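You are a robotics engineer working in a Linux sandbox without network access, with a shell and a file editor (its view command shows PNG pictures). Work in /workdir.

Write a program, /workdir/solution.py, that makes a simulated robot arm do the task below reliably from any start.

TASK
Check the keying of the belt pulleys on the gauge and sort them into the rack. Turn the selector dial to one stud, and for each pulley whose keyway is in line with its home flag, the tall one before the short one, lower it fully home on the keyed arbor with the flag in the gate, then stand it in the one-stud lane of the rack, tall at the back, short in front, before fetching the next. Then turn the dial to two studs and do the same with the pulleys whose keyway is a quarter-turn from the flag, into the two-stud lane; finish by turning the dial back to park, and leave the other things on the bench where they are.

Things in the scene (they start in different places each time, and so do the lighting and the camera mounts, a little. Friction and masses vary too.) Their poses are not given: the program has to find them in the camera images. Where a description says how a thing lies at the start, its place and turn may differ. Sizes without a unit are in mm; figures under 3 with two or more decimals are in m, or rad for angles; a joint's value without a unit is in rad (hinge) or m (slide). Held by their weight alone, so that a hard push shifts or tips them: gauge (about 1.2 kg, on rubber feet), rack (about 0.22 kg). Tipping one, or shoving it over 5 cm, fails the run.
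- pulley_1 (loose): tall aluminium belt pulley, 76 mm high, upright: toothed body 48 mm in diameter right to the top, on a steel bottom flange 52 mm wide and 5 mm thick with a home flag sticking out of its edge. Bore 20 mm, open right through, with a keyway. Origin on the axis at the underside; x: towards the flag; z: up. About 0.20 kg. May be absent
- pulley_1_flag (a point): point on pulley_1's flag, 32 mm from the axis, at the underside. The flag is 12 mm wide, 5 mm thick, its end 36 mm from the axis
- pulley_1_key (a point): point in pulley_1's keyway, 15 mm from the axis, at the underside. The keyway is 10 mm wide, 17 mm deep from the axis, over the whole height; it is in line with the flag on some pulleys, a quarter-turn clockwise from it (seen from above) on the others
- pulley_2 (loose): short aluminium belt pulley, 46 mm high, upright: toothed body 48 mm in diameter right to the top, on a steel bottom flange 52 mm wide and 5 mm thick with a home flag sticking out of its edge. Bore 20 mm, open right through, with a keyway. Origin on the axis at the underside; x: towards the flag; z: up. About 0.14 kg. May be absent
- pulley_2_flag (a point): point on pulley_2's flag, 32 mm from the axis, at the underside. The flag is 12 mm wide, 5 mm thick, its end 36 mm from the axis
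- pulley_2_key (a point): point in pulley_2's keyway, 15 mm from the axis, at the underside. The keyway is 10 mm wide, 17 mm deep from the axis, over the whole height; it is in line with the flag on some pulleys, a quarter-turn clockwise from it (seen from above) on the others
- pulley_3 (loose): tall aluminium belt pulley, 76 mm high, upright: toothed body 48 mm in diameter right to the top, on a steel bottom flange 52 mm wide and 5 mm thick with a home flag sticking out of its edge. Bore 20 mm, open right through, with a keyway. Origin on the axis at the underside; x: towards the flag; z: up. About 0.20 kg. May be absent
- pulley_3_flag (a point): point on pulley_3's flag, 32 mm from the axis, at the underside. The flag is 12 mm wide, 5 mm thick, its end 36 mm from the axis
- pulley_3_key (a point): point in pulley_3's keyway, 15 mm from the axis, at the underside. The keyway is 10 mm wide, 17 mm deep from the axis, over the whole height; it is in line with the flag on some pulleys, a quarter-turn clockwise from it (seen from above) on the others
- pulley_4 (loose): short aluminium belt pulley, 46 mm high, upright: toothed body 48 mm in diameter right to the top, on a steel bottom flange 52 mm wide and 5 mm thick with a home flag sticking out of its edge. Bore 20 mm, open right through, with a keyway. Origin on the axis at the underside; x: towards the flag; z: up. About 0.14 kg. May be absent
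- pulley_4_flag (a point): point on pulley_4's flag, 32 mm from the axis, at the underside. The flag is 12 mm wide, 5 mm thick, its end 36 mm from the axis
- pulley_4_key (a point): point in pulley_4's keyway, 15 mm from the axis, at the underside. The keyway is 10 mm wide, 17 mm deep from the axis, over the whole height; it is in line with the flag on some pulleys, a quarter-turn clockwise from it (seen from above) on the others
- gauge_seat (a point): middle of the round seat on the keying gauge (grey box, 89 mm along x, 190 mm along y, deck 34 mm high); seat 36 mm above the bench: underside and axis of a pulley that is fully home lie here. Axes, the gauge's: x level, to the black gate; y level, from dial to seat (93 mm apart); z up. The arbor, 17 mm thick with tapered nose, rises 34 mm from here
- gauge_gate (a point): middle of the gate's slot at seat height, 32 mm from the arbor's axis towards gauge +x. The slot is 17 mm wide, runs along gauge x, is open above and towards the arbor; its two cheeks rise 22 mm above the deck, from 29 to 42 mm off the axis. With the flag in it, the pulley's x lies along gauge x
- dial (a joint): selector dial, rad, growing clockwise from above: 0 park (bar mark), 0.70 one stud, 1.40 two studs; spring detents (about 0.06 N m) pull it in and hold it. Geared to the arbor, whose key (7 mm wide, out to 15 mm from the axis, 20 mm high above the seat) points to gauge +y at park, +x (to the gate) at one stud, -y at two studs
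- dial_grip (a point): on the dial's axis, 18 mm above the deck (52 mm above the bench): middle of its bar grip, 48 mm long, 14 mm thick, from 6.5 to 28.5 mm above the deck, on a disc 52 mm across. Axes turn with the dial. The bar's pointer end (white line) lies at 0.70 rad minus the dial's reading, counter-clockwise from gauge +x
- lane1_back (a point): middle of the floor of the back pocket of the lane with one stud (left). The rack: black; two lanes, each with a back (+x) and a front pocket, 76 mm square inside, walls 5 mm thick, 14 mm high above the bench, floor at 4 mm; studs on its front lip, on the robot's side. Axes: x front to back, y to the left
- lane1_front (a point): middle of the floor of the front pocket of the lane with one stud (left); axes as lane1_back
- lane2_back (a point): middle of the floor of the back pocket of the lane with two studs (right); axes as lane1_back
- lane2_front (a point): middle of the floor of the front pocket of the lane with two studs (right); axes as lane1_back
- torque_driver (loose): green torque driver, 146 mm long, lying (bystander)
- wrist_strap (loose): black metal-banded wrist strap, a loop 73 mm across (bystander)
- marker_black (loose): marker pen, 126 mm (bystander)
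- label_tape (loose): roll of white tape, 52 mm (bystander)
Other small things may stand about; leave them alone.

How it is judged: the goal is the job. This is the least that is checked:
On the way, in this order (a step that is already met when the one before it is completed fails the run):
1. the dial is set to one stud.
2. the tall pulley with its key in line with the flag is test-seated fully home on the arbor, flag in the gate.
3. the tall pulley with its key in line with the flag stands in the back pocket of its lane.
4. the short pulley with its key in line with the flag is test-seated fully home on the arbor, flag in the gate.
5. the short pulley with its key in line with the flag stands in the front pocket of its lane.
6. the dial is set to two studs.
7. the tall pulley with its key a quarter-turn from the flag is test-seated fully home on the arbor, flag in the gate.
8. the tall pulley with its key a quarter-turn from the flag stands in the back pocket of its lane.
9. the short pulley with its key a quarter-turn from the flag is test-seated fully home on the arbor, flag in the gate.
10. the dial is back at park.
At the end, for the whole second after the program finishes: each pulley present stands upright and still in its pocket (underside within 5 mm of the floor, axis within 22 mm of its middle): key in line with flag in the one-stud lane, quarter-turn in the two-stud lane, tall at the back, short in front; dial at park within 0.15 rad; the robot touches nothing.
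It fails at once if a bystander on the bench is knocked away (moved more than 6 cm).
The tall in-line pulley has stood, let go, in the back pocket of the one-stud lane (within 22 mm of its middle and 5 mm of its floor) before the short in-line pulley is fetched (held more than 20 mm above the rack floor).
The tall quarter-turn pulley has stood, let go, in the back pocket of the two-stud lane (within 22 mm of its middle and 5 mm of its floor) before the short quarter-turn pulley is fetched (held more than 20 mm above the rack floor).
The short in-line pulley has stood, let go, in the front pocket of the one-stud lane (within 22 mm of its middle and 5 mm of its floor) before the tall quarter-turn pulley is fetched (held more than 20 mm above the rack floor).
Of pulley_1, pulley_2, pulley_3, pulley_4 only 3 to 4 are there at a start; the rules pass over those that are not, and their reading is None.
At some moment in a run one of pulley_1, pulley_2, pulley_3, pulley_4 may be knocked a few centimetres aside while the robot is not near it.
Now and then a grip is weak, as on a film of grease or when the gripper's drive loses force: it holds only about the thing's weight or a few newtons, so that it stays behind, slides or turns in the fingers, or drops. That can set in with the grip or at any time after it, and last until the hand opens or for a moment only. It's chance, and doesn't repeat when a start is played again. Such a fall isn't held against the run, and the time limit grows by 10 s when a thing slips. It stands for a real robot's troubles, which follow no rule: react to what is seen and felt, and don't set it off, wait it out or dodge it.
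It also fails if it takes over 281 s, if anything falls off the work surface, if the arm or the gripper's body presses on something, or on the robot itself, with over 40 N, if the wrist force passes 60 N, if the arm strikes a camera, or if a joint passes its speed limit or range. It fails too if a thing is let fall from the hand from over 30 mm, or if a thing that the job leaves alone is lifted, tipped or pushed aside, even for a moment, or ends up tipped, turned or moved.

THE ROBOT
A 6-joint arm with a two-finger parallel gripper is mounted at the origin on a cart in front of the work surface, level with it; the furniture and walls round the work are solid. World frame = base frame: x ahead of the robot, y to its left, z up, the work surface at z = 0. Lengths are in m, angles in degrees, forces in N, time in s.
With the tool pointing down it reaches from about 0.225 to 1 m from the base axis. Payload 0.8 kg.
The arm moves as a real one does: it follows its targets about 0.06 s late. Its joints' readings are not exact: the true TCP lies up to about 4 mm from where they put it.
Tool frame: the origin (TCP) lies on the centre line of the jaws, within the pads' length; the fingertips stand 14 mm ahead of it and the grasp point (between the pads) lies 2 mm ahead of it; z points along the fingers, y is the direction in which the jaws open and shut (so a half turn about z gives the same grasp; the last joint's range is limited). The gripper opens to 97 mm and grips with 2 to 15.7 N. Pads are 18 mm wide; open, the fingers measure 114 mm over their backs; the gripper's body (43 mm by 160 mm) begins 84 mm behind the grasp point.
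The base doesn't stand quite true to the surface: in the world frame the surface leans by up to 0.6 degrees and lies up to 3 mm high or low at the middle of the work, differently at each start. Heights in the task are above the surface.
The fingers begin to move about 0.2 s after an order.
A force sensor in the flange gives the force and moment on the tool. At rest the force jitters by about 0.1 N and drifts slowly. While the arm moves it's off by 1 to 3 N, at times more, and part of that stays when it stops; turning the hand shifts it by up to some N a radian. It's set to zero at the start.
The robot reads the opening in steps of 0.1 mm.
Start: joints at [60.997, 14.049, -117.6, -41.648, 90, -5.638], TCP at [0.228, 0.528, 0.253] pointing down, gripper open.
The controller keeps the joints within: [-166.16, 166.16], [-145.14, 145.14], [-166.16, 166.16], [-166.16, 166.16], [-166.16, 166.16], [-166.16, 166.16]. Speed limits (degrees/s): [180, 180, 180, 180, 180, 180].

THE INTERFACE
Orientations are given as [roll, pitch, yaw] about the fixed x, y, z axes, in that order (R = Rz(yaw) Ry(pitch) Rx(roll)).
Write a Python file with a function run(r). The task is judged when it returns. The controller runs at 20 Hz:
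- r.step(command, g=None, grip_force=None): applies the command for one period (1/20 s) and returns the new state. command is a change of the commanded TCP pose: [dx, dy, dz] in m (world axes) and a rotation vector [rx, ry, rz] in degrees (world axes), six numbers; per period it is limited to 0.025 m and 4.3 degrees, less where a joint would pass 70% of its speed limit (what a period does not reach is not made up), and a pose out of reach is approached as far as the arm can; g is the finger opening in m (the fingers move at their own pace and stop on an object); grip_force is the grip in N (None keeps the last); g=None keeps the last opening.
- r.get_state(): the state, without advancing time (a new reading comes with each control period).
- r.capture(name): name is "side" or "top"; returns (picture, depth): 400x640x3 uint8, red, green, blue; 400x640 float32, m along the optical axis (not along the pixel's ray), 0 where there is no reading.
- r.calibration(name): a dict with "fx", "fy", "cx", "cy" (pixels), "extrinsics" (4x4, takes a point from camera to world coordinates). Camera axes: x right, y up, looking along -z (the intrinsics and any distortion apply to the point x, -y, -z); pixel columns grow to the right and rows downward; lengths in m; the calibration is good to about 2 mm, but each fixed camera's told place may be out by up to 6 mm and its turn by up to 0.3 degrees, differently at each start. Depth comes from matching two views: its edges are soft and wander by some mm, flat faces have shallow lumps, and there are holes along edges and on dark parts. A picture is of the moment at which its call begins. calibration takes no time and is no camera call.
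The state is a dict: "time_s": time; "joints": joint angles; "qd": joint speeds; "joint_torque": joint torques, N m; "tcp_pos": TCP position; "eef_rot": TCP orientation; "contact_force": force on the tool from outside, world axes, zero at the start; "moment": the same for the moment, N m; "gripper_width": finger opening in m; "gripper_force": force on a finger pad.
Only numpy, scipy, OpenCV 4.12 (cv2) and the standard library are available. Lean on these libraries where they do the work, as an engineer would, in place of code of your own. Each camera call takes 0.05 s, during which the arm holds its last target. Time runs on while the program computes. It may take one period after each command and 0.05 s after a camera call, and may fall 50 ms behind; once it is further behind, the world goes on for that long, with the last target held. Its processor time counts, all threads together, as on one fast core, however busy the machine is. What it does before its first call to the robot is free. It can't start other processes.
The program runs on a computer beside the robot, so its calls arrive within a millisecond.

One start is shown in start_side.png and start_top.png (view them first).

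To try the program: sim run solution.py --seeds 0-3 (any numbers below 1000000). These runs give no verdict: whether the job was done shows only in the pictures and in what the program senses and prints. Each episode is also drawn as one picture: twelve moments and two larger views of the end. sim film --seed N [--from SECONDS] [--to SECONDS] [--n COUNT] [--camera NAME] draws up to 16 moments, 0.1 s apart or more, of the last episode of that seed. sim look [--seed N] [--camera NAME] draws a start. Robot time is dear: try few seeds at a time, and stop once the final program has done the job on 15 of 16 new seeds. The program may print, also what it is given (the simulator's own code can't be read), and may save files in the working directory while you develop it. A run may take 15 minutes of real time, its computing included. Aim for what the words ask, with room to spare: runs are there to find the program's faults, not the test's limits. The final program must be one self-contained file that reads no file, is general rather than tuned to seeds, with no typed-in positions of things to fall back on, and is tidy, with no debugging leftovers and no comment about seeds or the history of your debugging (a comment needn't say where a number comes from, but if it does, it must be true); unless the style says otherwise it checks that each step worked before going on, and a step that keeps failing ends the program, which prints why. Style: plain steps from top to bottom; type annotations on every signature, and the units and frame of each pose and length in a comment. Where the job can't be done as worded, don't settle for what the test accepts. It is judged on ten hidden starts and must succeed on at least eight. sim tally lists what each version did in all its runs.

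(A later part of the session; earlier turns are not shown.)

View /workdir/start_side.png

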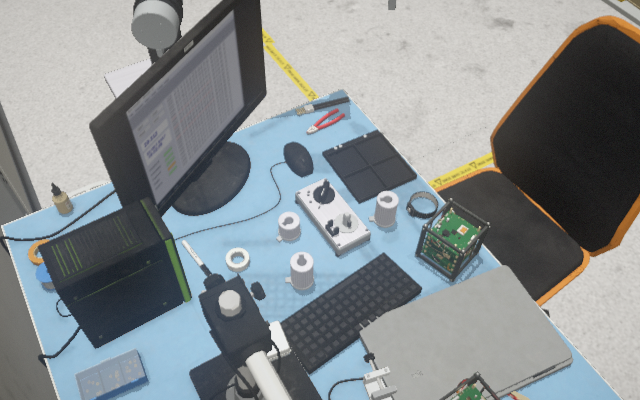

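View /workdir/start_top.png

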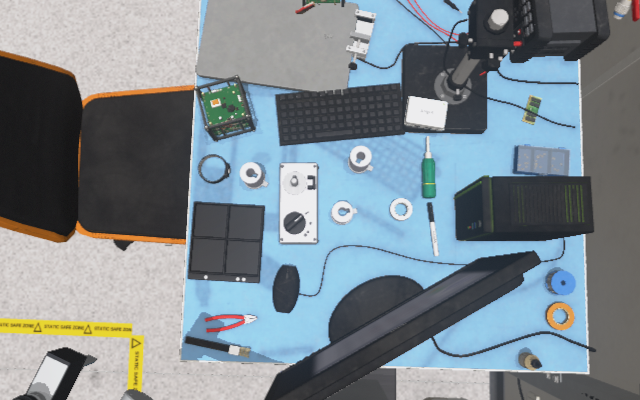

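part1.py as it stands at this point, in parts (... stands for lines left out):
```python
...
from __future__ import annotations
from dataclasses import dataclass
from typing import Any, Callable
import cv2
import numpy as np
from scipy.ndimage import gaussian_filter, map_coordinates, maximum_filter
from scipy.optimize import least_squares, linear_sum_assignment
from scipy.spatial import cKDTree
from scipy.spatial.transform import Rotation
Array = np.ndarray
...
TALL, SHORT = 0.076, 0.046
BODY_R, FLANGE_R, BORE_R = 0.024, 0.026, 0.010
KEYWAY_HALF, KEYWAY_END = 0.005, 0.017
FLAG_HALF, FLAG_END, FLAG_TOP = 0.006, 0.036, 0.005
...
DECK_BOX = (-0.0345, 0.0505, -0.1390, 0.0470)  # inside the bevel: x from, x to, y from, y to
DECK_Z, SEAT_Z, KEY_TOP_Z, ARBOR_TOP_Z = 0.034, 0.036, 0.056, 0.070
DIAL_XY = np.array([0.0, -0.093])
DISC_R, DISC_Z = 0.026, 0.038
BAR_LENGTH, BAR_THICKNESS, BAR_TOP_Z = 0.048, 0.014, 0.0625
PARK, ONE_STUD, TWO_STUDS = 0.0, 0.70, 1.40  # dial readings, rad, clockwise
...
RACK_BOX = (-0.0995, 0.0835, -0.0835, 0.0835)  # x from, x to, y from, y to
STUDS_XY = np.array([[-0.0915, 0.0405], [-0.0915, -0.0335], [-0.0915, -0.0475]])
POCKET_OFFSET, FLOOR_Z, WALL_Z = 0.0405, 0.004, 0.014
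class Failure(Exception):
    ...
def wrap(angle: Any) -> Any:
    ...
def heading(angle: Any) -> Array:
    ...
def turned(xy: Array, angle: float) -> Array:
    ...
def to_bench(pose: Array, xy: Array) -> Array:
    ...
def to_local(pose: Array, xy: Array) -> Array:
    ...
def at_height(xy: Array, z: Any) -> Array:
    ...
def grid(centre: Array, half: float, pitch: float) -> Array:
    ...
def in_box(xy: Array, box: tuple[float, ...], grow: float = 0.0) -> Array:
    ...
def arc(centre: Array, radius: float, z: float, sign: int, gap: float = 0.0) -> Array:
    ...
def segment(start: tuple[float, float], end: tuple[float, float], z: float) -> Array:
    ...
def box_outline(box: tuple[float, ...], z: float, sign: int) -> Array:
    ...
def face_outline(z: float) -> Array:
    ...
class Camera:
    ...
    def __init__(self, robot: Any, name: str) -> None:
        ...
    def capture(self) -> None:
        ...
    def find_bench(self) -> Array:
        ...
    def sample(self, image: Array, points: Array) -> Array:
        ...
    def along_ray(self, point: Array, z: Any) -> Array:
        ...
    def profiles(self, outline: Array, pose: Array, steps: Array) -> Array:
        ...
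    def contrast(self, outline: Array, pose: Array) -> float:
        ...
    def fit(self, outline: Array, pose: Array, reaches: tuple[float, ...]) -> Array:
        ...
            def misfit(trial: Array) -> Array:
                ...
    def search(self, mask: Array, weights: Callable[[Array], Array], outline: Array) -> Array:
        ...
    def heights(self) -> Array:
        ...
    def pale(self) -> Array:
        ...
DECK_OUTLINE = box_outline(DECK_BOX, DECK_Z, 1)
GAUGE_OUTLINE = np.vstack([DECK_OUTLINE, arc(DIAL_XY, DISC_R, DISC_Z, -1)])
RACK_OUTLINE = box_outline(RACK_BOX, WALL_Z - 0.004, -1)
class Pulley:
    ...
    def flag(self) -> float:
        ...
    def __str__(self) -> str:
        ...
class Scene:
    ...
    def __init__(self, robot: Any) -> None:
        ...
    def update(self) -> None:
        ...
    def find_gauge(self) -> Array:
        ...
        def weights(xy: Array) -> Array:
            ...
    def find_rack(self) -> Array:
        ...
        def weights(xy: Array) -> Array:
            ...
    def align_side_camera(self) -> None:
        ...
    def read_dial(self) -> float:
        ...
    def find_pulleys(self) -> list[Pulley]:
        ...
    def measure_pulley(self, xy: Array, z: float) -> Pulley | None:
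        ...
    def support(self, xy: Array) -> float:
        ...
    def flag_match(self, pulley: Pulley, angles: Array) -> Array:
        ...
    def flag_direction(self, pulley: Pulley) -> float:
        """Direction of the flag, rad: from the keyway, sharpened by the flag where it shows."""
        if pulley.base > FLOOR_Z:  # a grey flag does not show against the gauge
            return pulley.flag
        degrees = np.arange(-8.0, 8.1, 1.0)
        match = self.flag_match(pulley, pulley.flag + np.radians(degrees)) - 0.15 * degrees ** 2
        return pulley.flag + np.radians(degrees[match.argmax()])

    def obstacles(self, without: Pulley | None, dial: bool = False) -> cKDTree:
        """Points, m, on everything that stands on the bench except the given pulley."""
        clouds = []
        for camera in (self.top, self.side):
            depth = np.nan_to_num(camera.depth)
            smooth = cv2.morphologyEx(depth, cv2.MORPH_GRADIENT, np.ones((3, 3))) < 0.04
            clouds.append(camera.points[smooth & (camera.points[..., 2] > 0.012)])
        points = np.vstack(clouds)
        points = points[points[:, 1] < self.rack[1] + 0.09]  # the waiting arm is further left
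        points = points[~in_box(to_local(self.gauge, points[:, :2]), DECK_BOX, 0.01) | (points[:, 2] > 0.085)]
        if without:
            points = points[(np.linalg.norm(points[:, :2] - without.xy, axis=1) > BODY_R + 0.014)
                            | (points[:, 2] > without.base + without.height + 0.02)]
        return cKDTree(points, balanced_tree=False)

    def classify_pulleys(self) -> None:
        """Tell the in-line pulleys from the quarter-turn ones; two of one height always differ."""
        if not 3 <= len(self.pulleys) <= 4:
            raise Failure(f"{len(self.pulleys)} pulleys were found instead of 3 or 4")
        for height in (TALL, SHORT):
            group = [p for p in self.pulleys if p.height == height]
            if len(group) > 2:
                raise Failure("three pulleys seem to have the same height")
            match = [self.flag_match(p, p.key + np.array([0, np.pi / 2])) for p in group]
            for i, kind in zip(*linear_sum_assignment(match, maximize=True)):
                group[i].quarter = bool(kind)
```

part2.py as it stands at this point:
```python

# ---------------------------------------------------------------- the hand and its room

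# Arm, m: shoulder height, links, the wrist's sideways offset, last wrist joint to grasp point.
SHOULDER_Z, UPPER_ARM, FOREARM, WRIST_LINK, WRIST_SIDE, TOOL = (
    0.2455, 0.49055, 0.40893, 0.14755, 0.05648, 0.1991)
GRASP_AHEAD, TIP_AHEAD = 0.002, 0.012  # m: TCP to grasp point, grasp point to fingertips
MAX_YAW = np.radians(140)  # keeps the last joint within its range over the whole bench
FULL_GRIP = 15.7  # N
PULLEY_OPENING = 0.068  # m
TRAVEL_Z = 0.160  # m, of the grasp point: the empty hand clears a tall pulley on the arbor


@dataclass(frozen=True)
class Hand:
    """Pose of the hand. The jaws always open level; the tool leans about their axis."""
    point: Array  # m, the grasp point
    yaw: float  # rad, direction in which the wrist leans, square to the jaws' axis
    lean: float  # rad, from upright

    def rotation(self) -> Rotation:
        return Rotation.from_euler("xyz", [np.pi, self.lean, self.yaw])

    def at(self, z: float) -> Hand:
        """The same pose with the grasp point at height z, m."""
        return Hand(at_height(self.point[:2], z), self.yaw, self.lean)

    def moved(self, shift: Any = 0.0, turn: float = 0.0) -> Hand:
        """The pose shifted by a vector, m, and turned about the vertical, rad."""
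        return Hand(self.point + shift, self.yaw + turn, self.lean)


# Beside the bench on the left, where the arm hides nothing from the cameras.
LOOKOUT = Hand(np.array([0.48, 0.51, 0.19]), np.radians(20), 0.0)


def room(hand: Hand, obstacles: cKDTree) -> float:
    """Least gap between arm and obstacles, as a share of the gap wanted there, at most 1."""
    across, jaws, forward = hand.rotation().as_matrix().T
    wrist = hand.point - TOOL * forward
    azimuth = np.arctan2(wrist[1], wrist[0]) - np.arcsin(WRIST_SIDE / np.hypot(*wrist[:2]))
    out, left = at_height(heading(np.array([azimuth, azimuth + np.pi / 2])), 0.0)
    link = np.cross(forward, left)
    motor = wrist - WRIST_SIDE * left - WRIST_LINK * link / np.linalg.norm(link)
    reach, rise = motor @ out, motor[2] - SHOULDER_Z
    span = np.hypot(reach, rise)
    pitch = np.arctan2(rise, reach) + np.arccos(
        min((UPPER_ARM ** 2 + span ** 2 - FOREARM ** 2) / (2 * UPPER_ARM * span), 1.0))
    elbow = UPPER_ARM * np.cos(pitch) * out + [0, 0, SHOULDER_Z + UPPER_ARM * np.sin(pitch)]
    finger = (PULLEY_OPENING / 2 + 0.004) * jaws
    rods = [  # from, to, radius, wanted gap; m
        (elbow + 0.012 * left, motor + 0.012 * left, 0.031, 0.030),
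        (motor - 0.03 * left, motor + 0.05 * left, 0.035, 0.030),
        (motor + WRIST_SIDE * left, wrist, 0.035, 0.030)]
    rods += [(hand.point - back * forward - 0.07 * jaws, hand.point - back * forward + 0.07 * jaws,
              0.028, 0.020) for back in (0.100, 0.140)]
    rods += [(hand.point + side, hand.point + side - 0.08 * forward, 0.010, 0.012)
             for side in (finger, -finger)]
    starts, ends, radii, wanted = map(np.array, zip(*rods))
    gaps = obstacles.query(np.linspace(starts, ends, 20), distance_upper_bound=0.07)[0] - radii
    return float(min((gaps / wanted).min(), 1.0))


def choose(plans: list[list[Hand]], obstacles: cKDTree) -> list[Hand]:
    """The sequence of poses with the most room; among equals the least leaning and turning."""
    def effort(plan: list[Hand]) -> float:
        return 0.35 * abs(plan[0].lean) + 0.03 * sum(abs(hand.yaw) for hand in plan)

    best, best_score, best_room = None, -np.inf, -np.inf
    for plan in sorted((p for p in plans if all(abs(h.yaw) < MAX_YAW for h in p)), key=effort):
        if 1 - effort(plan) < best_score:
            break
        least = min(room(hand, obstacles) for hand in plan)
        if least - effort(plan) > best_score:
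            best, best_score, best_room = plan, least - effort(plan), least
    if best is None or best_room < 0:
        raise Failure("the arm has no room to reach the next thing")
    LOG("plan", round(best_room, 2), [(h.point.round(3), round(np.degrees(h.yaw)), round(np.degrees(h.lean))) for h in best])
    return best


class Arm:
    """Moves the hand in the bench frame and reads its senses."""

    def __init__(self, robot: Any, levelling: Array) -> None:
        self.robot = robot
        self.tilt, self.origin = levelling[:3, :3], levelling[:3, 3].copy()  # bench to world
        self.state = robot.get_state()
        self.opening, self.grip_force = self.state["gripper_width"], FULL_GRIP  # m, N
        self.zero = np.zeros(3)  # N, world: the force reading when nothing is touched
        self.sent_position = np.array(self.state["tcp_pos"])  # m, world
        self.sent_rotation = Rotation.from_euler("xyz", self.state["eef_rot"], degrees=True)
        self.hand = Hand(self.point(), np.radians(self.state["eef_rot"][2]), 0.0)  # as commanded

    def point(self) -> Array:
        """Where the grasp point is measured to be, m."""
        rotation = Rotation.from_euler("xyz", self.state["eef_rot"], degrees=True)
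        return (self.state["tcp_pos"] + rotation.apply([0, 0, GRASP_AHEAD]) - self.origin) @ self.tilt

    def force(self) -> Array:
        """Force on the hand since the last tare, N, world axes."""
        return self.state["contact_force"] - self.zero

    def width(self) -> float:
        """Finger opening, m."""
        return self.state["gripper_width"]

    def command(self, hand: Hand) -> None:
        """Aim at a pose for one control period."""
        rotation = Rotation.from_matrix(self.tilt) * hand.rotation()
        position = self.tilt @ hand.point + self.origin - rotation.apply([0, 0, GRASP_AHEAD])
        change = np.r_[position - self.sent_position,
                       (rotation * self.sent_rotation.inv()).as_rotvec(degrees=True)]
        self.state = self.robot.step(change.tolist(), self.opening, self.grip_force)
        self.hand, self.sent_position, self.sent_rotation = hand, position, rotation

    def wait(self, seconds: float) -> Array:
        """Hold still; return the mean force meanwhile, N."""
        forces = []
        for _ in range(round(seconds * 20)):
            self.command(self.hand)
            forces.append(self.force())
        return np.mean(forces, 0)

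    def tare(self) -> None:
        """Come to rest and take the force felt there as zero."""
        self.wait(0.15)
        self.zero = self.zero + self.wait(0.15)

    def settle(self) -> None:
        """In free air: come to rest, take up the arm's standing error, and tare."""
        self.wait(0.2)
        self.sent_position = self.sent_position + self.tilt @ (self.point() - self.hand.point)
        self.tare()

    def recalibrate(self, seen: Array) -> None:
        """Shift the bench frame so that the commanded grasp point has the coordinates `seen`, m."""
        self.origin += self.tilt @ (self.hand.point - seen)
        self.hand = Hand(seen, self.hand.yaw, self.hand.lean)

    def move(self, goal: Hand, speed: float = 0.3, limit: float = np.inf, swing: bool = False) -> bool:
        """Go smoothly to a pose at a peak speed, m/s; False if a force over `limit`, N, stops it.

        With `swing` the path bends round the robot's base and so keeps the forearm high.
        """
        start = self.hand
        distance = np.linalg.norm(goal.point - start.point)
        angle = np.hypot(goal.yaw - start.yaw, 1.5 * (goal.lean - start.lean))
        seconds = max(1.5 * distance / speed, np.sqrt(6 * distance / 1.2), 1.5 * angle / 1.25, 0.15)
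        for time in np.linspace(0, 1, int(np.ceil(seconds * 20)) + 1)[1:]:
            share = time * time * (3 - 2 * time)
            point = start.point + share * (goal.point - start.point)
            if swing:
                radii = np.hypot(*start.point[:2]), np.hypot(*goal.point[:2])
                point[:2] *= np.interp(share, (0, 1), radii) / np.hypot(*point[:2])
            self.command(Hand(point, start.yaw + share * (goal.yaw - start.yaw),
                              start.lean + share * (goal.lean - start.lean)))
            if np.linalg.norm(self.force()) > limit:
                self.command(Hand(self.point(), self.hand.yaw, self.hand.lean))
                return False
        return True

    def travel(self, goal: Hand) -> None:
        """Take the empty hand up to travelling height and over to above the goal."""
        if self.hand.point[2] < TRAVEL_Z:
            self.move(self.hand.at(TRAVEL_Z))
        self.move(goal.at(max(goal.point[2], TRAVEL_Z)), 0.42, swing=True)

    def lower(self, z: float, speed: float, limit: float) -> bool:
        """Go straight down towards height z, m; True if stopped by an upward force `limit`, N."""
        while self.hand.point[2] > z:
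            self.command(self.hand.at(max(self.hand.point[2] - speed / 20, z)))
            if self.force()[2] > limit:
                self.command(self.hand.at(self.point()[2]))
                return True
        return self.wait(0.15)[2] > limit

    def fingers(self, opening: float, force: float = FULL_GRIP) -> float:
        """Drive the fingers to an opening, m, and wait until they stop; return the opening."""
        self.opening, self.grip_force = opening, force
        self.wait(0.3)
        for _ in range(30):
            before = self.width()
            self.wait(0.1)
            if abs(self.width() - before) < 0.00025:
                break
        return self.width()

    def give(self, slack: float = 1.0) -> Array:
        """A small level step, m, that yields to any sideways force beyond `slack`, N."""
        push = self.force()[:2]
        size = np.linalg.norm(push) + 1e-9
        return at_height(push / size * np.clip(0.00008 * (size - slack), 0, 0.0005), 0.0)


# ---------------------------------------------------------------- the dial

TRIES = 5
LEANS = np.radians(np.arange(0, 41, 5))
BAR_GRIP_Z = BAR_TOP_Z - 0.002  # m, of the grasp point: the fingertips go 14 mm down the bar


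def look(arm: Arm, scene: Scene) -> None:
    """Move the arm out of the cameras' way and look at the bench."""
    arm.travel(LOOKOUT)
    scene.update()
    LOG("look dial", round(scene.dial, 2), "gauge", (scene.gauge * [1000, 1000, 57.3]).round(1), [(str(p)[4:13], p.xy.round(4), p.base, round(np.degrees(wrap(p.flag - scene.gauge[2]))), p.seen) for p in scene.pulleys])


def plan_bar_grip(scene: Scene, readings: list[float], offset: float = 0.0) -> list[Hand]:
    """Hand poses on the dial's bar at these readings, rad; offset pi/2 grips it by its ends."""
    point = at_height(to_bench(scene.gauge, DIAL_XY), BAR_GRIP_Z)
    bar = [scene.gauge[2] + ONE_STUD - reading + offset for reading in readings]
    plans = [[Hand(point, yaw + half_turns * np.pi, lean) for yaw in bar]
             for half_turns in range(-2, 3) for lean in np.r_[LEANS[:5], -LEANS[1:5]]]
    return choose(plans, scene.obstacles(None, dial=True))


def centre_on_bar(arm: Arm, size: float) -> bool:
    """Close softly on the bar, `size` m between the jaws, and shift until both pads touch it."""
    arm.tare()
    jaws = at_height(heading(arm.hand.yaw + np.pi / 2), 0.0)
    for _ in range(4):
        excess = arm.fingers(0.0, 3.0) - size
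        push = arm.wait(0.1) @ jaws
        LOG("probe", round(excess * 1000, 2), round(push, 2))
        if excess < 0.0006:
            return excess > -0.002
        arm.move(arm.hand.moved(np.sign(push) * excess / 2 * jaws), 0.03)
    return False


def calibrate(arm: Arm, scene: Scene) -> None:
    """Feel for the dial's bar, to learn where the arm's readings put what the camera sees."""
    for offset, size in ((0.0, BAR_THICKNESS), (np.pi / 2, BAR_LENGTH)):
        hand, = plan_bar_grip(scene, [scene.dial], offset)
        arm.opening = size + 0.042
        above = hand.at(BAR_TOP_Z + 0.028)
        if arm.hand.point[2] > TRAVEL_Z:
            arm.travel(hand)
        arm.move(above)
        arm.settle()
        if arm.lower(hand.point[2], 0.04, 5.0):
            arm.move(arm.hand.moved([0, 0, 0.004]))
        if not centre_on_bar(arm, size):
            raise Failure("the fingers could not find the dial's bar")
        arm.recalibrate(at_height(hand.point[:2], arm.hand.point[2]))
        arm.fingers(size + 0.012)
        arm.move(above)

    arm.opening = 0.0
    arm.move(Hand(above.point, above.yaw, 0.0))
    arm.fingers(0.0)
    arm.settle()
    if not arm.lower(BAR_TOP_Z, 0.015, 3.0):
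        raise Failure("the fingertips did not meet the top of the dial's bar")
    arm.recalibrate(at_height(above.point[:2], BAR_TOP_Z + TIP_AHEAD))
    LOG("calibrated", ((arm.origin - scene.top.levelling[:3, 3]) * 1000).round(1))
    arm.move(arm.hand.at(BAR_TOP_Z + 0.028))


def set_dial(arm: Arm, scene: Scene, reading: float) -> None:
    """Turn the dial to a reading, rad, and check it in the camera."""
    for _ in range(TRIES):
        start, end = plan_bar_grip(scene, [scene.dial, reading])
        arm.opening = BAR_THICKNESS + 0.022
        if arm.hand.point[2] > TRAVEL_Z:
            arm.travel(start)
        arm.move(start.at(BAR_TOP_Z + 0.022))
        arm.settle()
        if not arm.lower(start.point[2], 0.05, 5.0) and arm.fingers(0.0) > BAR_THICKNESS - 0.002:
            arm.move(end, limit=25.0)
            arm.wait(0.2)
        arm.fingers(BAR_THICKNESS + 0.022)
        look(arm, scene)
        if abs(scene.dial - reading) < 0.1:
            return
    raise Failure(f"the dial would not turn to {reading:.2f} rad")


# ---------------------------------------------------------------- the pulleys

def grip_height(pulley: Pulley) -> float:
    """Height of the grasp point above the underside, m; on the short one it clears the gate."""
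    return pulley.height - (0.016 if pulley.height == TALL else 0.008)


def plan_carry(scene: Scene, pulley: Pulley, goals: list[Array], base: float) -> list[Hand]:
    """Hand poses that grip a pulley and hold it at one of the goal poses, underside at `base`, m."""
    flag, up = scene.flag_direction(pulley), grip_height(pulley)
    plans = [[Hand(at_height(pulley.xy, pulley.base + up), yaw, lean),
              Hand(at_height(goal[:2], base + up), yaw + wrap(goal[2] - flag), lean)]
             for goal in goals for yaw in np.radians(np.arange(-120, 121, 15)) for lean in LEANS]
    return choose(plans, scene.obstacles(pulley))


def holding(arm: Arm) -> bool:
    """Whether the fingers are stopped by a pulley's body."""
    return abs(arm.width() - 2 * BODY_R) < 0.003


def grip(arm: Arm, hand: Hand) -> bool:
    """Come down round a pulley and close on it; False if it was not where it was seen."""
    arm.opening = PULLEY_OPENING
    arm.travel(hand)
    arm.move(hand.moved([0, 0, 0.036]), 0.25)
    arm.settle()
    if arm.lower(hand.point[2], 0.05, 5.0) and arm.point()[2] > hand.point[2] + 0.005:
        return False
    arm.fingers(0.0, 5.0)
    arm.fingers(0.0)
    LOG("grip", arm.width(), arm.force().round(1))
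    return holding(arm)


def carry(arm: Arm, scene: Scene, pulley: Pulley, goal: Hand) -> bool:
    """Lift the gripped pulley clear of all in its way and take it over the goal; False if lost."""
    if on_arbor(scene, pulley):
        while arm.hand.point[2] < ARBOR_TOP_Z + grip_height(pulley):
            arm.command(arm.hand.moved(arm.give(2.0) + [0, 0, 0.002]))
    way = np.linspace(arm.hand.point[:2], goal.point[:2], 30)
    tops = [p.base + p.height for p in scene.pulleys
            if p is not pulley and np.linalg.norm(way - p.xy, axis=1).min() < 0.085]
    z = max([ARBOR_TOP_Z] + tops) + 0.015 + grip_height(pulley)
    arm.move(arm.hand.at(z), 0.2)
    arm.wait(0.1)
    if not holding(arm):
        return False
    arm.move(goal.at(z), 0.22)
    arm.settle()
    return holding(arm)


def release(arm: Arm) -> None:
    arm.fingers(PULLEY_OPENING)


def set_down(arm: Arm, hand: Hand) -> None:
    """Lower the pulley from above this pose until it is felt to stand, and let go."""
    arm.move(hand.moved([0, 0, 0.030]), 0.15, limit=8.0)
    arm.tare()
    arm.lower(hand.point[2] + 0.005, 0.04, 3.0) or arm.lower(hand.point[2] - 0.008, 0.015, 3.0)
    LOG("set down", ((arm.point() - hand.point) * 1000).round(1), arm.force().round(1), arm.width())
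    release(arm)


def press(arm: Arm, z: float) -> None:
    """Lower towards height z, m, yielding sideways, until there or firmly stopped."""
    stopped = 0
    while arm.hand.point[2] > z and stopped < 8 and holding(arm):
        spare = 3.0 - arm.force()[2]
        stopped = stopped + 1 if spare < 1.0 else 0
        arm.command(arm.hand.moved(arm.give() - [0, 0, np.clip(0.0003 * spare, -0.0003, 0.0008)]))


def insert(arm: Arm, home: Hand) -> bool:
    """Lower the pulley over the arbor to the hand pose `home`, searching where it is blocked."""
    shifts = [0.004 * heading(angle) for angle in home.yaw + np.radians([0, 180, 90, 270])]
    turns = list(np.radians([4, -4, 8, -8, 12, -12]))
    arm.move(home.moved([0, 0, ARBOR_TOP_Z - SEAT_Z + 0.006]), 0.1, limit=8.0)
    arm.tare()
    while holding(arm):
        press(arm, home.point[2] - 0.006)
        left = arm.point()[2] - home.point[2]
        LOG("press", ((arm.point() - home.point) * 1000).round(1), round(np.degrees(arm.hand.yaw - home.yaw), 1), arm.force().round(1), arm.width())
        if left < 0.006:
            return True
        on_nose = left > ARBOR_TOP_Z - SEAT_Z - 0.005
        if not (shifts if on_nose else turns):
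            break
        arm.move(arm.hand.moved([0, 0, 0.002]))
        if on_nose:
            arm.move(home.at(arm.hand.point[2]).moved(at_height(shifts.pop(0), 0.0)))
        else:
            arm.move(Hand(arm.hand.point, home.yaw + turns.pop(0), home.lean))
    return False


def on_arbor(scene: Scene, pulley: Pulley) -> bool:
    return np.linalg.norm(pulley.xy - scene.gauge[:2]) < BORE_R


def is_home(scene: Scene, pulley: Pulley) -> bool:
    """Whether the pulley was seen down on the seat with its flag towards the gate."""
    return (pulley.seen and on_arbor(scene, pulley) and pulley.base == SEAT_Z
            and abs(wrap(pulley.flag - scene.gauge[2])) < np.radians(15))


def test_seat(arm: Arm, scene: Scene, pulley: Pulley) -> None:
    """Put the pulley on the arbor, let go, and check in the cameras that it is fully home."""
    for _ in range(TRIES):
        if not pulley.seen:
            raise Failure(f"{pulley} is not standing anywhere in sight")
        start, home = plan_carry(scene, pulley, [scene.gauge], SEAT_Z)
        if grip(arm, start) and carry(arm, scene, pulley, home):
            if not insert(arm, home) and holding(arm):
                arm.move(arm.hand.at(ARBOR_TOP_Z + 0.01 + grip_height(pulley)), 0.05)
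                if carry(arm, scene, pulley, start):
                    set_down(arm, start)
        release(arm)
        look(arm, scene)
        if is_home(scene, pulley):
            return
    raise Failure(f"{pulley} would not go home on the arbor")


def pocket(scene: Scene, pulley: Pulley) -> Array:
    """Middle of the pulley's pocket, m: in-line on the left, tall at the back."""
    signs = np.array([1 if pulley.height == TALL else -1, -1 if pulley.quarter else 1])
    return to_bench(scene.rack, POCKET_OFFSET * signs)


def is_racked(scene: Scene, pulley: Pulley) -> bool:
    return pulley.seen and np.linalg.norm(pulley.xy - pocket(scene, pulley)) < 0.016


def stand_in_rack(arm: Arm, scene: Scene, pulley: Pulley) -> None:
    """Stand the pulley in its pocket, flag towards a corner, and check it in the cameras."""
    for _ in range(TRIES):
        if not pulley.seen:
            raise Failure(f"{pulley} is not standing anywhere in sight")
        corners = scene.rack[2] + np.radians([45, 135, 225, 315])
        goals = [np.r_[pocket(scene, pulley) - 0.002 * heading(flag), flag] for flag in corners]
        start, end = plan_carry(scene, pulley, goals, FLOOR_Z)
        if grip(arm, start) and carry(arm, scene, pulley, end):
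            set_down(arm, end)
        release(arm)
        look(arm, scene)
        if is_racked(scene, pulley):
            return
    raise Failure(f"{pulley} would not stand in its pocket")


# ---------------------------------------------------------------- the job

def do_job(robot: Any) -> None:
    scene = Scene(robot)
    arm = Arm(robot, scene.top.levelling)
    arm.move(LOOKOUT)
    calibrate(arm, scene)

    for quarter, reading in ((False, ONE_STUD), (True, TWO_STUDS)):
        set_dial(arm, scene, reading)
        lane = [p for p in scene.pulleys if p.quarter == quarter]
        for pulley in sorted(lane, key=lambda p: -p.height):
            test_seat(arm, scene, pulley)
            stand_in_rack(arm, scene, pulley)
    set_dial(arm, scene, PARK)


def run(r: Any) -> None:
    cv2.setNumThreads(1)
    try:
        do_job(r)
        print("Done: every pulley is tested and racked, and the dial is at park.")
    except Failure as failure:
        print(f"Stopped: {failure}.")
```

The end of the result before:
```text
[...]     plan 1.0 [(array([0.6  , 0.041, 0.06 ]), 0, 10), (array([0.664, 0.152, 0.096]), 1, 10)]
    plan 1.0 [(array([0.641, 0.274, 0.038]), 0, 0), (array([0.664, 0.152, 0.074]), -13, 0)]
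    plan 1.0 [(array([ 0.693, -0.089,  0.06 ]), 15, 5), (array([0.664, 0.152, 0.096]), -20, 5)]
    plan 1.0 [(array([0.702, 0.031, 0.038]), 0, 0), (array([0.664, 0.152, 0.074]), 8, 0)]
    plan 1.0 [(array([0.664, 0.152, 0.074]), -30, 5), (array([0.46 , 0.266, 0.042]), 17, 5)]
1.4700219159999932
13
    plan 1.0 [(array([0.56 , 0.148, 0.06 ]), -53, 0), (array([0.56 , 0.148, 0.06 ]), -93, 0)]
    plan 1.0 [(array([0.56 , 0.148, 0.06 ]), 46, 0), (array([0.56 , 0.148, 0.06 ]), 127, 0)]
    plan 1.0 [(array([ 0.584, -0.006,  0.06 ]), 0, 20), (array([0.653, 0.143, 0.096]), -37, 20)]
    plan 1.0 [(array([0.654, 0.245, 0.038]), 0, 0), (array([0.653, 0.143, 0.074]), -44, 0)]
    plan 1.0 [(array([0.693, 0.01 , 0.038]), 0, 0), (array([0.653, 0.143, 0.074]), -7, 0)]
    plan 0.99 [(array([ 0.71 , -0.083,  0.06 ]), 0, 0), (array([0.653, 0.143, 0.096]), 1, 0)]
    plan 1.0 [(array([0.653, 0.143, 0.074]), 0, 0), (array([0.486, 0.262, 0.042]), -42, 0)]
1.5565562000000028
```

```bash
cd /workdir; python3 - <<'E'
s=open('part1.py').read()
a=s.index("    def obstacles("); b=s.index("    def classify_pulleys(")
s=s[:a]+'''    def obstacles(self, without: Pulley | None) -> Array:
        """Points (n, 3), m, on all that stands on the bench but the gauge and the given pulley."""
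        clouds = []
        for camera in (self.top, self.side):
            depth = np.nan_to_num(camera.depth)
            smooth = cv2.morphologyEx(depth, cv2.MORPH_GRADIENT, np.ones((3, 3))) < 0.04
            clouds.append(camera.points[smooth & (camera.points[..., 2] > 0.012)])
        points = np.vstack(clouds)
        xy, z = points[:, :2], points[:, 2]
        keep = ~in_box(to_local(self.gauge, xy), DECK_BOX, 0.01) | (z > ARBOR_TOP_Z + 0.015)
        if without:
            keep &= np.linalg.norm(xy - without.xy, axis=1) > BODY_R + 0.014
        return points[keep]

'''+s[b:]
open('part1.py','w').write(s)
s=open('part2.py').read()
s=s.replace('''def room(hand: Hand, obstacles: cKDTree) -> float:
    """Least gap between arm and obstacles, as a share of the gap wanted there, at most 1."""
''','''def arm_spheres(hand: Hand) -> tuple[Array, Array, Array]:
    """Forearm, wrist and hand as rows of spheres: centres, radii and the gaps wanted; m."""
''')
s=s.replace('''    gaps = obstacles.query(np.linspace(starts, ends, 20), distance_upper_bound=0.07)[0] - radii
    return float(min((gaps / wanted).min(), 1.0))


def choose(plans: list[list[Hand]], obstacles: cKDTree) -> list[Hand]:
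    """The sequence of poses with the most room; among equals the least leaning and turning."""
''','''    return np.linspace(starts, ends, 20), radii, wanted


def choose(plans: list[list[Hand]], obstacles: Array) -> list[Hand]:
    """The sequence of poses with the most room; among equals the least leaning and turning."""
    waiting_arm = cKDTree(arm_spheres(LOOKOUT)[0].reshape(-1, 3))
    others = np.isinf(waiting_arm.query(obstacles, distance_upper_bound=0.07)[0])
    tree = cKDTree(obstacles[others], balanced_tree=False)

    def room(hand: Hand) -> float:
        """The least gap as a share of the gap wanted there, at most 1."""
        centres, radii, wanted = arm_spheres(hand)
        gaps = tree.query(centres, distance_upper_bound=0.07)[0] - radii
        return min((gaps / wanted).min(), 1.0)

''')
s=s.replace("room(hand, obstacles)","room(hand)").replace("scene.obstacles(None, dial=True)","scene.obstacles(None)")
open('part2.py','w').write(s)
E
cat part1.py part2.py tail.py > devsol.py; time sim run devsol.py --seeds 0
```

```text
seed 0: stopped at 164.60 s: the program stopped with an error, or used up its computing time (164.6 s, 4.3 s of it while the program computed)
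  peaks (forces smoothed over 0.04 s; joint_speed as a share of its limit): {'wrist_N': 26.89, 'joint_speed': 0.58}
  printed:
    Traceback (most recent call last):
      File "/workdir/devsol.py", line 926, in run
        _pk.dump(dict(log=_R.log, caps=_R.caps, msgs=_R.msgs, cal={n: r.calibration(n) for n in ('top', 'side')}), open(fn, 'wb'))
        ~~~~~~~~^^^^^^^^^^^^^^^^^^^^^^^^^^^^^^^^^^^^^^^^^^^^^^^^^^^^^^^^^^^^^^^^^^^^^^^^^^^^^^^^^^^^^^^^^^^^^^^^^^^^^^^^^^^^^^^^^^
    OSError: [Errno 27] File too large
       2.8 plan 0.96 [(array([0.561, 0.141, 0.06 ]), -48, 0)]
       7.2 probe 9.53 -6.12
       8.0 probe 0.04 -3.37
       9.0 plan 1.0 [(array([0.561, 0.141, 0.06 ]), 42, 5)]
      13.5 probe 2.3 5.58
      14.1 probe 0.08 4.15
      17.7 calibrated [-4.3 -2.3 -0.3]
      18.0 plan 0.96 [(array([0.561, 0.141, 0.06 ]), -48, 0), (array([0.561, 0.141, 0.06 ]), -89, 0)]
      25.8 look dial 0.27 gauge [655.4 143.8 -88.9] [('short in-', array([0.6219, 0.0254]), 0.0, -26, True), ('short qua', array([0.6497, 0.2628]), 0.0, -36, True), ('tall in-l', array([ 0.6955, -0.0854]), 0.0, -19, True), ('tall quar', array([0.7144, 0.0207]), 0.0, 8, True)]
      25.8 plan 0.98 [(array([0.562, 0.142, 0.06 ]), -64, -5), (array([0.562, 0.142, 0.06 ]), -89, -5)]
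      34.7 look dial 0.78 gauge [656.1 143.8 -89.2] [('short in-', array([0.6215, 0.0256]), 0.0, -20, True), ('short qua', array([0.6494, 0.2624]), 0.0, -43, True), ('tall in-l', array([ 0.6951, -0.0853]), 0.0, -12, True), ('tall quar', array([0.7144, 0.0207]), 0.0, 9, True)]
      34.8 plan 1.0 [(array([ 0.695, -0.085,  0.06 ]), 0, 5), (array([0.656, 0.144, 0.096]), 12, 5)]
      40.0 grip 0.048783 [-0.2  0.9 -0. ]
      46.9 press [-1.   2.5  0.7] 0.0 [-2.5 -0.8  9.5] 0.048783
      50.0 look dial 0.78 gauge [656.  143.8 -89.1] [('short in-', array([0.6219, 0.0254]), 0.0, -26, True), ('short qua', array([0.6494, 0.2624]), 0.0, -43, True), ('tall in-l', array([0.6534, 0.1439]), 0.036, 2, True), ('tall quar', array([0.7144, 0.0207]), 0.0, 9, True)]
      50.0 plan 1.0 [(array([0.653, 0.144, 0.096]), -30, 0), (array([0.551, 0.341, 0.064]), 10, 0)]
      54.2 grip 0.047571 [0.7 1.  0.3]
      59.6 set down [2.5 0.3 0.4] [-1.  -0.8  8.6] 0.047571
      62.8 look dial 0.78 gauge [656.  143.8 -89.1] [('short in-', array([0.6215, 0.0256]), 0.0, -20, True), ('short qua', array([0.6494, 0.2624]), 0.0, -43, True), ('tall in-l', array([0.5548, 0.3407]), 0.004, 37, True), ('tall quar', array([0.7144, 0.0207]), 0.0, 8, True)]
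      62.9 plan 1.0 [(array([0.621, 0.026, 0.038]), -15, 10), (array([0.656, 0.144, 0.074]), 5, 10)]
      67.8 grip 0.04848 [-0.4  0.4  0.3]
      71.7 press [-0.2 -0.8 26.7] 0.0 [-1.3  3.9  3.2] 0.04848
      74.4 press [-0.4  1.6 -1.4] 4.0 [0.8 0.2 6.5] 0.04848
      77.5 look dial 0.78 gauge [656.  143.8 -89.1] [('short in-', array([0.6559, 0.143 ]), 0.036, 3, True), ('short qua', array([0.6494, 0.2624]), 0.0, -43, True), ('tall in-l', array([0.5548, 0.3407]), 0.004, 37, True), ('tall quar', array([0.7144, 0.0207]), 0.0, 9, True)]
      77.5 plan 1.0 [(array([0.656, 0.143, 0.074]), -30, 0), (array([0.47 , 0.345, 0.042]), 9, 0)]
      81.9 grip 0.047672 [0.3 0.7 0.7]
      87.8 set down [ 1.2 -0.2  1.1] [-1.9 -1.2  9.3] 0.047672
      91.0 look dial 0.77 gauge [656.  143.8 -89.1] [('short in-', array([0.4717, 0.3449]), 0.004, 36, True), ('short qua', array([0.6494, 0.2624]), 0.0, -43, True), ('tall in-l', array([0.5548, 0.3407]), 0.004, 37, True), ('tall quar', array([0.7144, 0.0207]), 0.0, 8, True)]
      91.0 plan 1.0 [(array([0.563, 0.142, 0.06 ]), 87, 5), (array([0.563, 0.142, 0.06 ]), 51, 5)]
      98.9 look dial 1.44 gauge [657.2 143.6 -89.2] [('short in-', array([0.4713, 0.3445]), 0.004, 46, True), ('short qua', array([0.6494, 0.2625]), 0.0, -43, True), ('tall in-l', array([0.5545, 0.3404]), 0.004, 46, True), ('tall quar', array([0.7145, 0.0203]), 0.0, 1, True)]
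      98.9 plan 1.0 [(array([0.714, 0.02 , 0.06 ]), 0, 0), (array([0.657, 0.144, 0.096]), -7, 0)]
     103.8 grip 0.04848 [0.1 0.2 0.2]
     109.7 press [-0.4  1.6  0.7] 0.0 [ 1.4 -0.4  8.1] 0.04848
     112.8 look dial 1.44 gauge [657.2 143.6 -89.2] [('short in-', array([0.4713, 0.3446]), 0.004, 46, True), ('short qua', array([0.6494, 0.2624]), 0.0, -43, True), ('tall in-l', array([0.5545, 0.3403]), 0.004, 47, True), ('tall quar', array([0.657 , 0.1434]), 0.036, -2, True)]
     112.8 plan 1.0 [(array([0.657, 0.143, 0.096]), -30, 0), (array([0.547, 0.26 , 0.064]), 13, 0)]
     117.0 grip 0.047874 [0.5 0.6 2. ]
     122.1 set down [-0.1 -0.3  1.2] [-2.2 -0.9  9.1] 0.047874
     125.4 look dial 1.44 gauge [657.2 143.6 -89.2] [('short in-', array([0.4713, 0.3446]), 0.004, 46, True), ('short qua', array([0.6494, 0.2624]), 0.0, -43, True), ('tall in-l', array([0.5545, 0.3403]), 0.004, 46, True), ('tall quar', array([0.5476, 0.2585]), 0.004, 36, True)]
     125.5 plan 1.0 [(array([0.649, 0.262, 0.038]), -30, 0), (array([0.657, 0.144, 0.074]), 10, 0)]
     129.7 grip 0.048682 [-0.1  0.2 -0.1]
     133.2 press [-0.7 -2.9 34.3] 0.0 [0.7 0.6 3.2] 0.048682
     134.3 press [ 4.  -2.9 35. ] 0.0 [-0.6 -0.6  6.6] 0.048682
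     135.3 press [-4.9 -3.5 35. ] 0.0 [ 1.2 -0.3  3.1] 0.048682
     138.4 press [-1.   1.   1.4] 0.0 [-1.3  0.3  7.6] 0.048682
     141.5 look dial 1.44 gauge [657.2 143.6 -89.2] [('short in-', array([0.4713, 0.3446]), 0.004, 46, True), ('short qua', array([0.6555, 0.1422]), 0.036, 0, True), ('tall in-l', array([0.5545, 0.3403]), 0.004, 46, True), ('tall quar', array([0.5476, 0.2585]), 0.004, 36, True)]
     141.6 plan 1.0 [(array([0.656, 0.142, 0.074]), -30, 5), (array([0.466, 0.264, 0.042]), 12, 5)]
     145.9 grip 0.047874 [0.2 0.5 1.8]
     151.5 set down [ 1.4 -0.1  1.3] [-3.  -1.1 12.2] 0.047874
     154.9 look dial 1.45 gauge [656.9 143.4 -89.2] [('short in-', array([0.4717, 0.3449]), 0.004, 36, True), ('short qua', array([0.4683, 0.2634]), 0.004, 45, True), ('tall in-l', array([0.5548, 0.3407]), 0.004, 38, True), ('tall quar', array([0.5476, 0.2585]), 0.004, 37, True)]
     154.9 plan 1.0 [(array([0.564, 0.142, 0.06 ]), 48, 0), (array([0.564, 0.142, 0.06 ]), 131, 0)]
     164.6 look dial -0.01 gauge [658.5 142.5 -89. ] [('short in-', array([0.4717, 0.3448]), 0.004, 37, True), ('short qua', array([0.4683, 0.2635]), 0.004, 48, True), ('tall in-l', array([0.5548, 0.3406]), 0.004, 36, True), ('tall quar', array([0.5473, 0.2589]), 0.004, 46, True)]
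    Done: every pulley is tested and racked, and the dial is at park.
seed 0 drawn, picture: /workdir/pics/film_16_0.png
1 run

real	15m5.404s
user	0m0.085s
sys	0m0.037s
```

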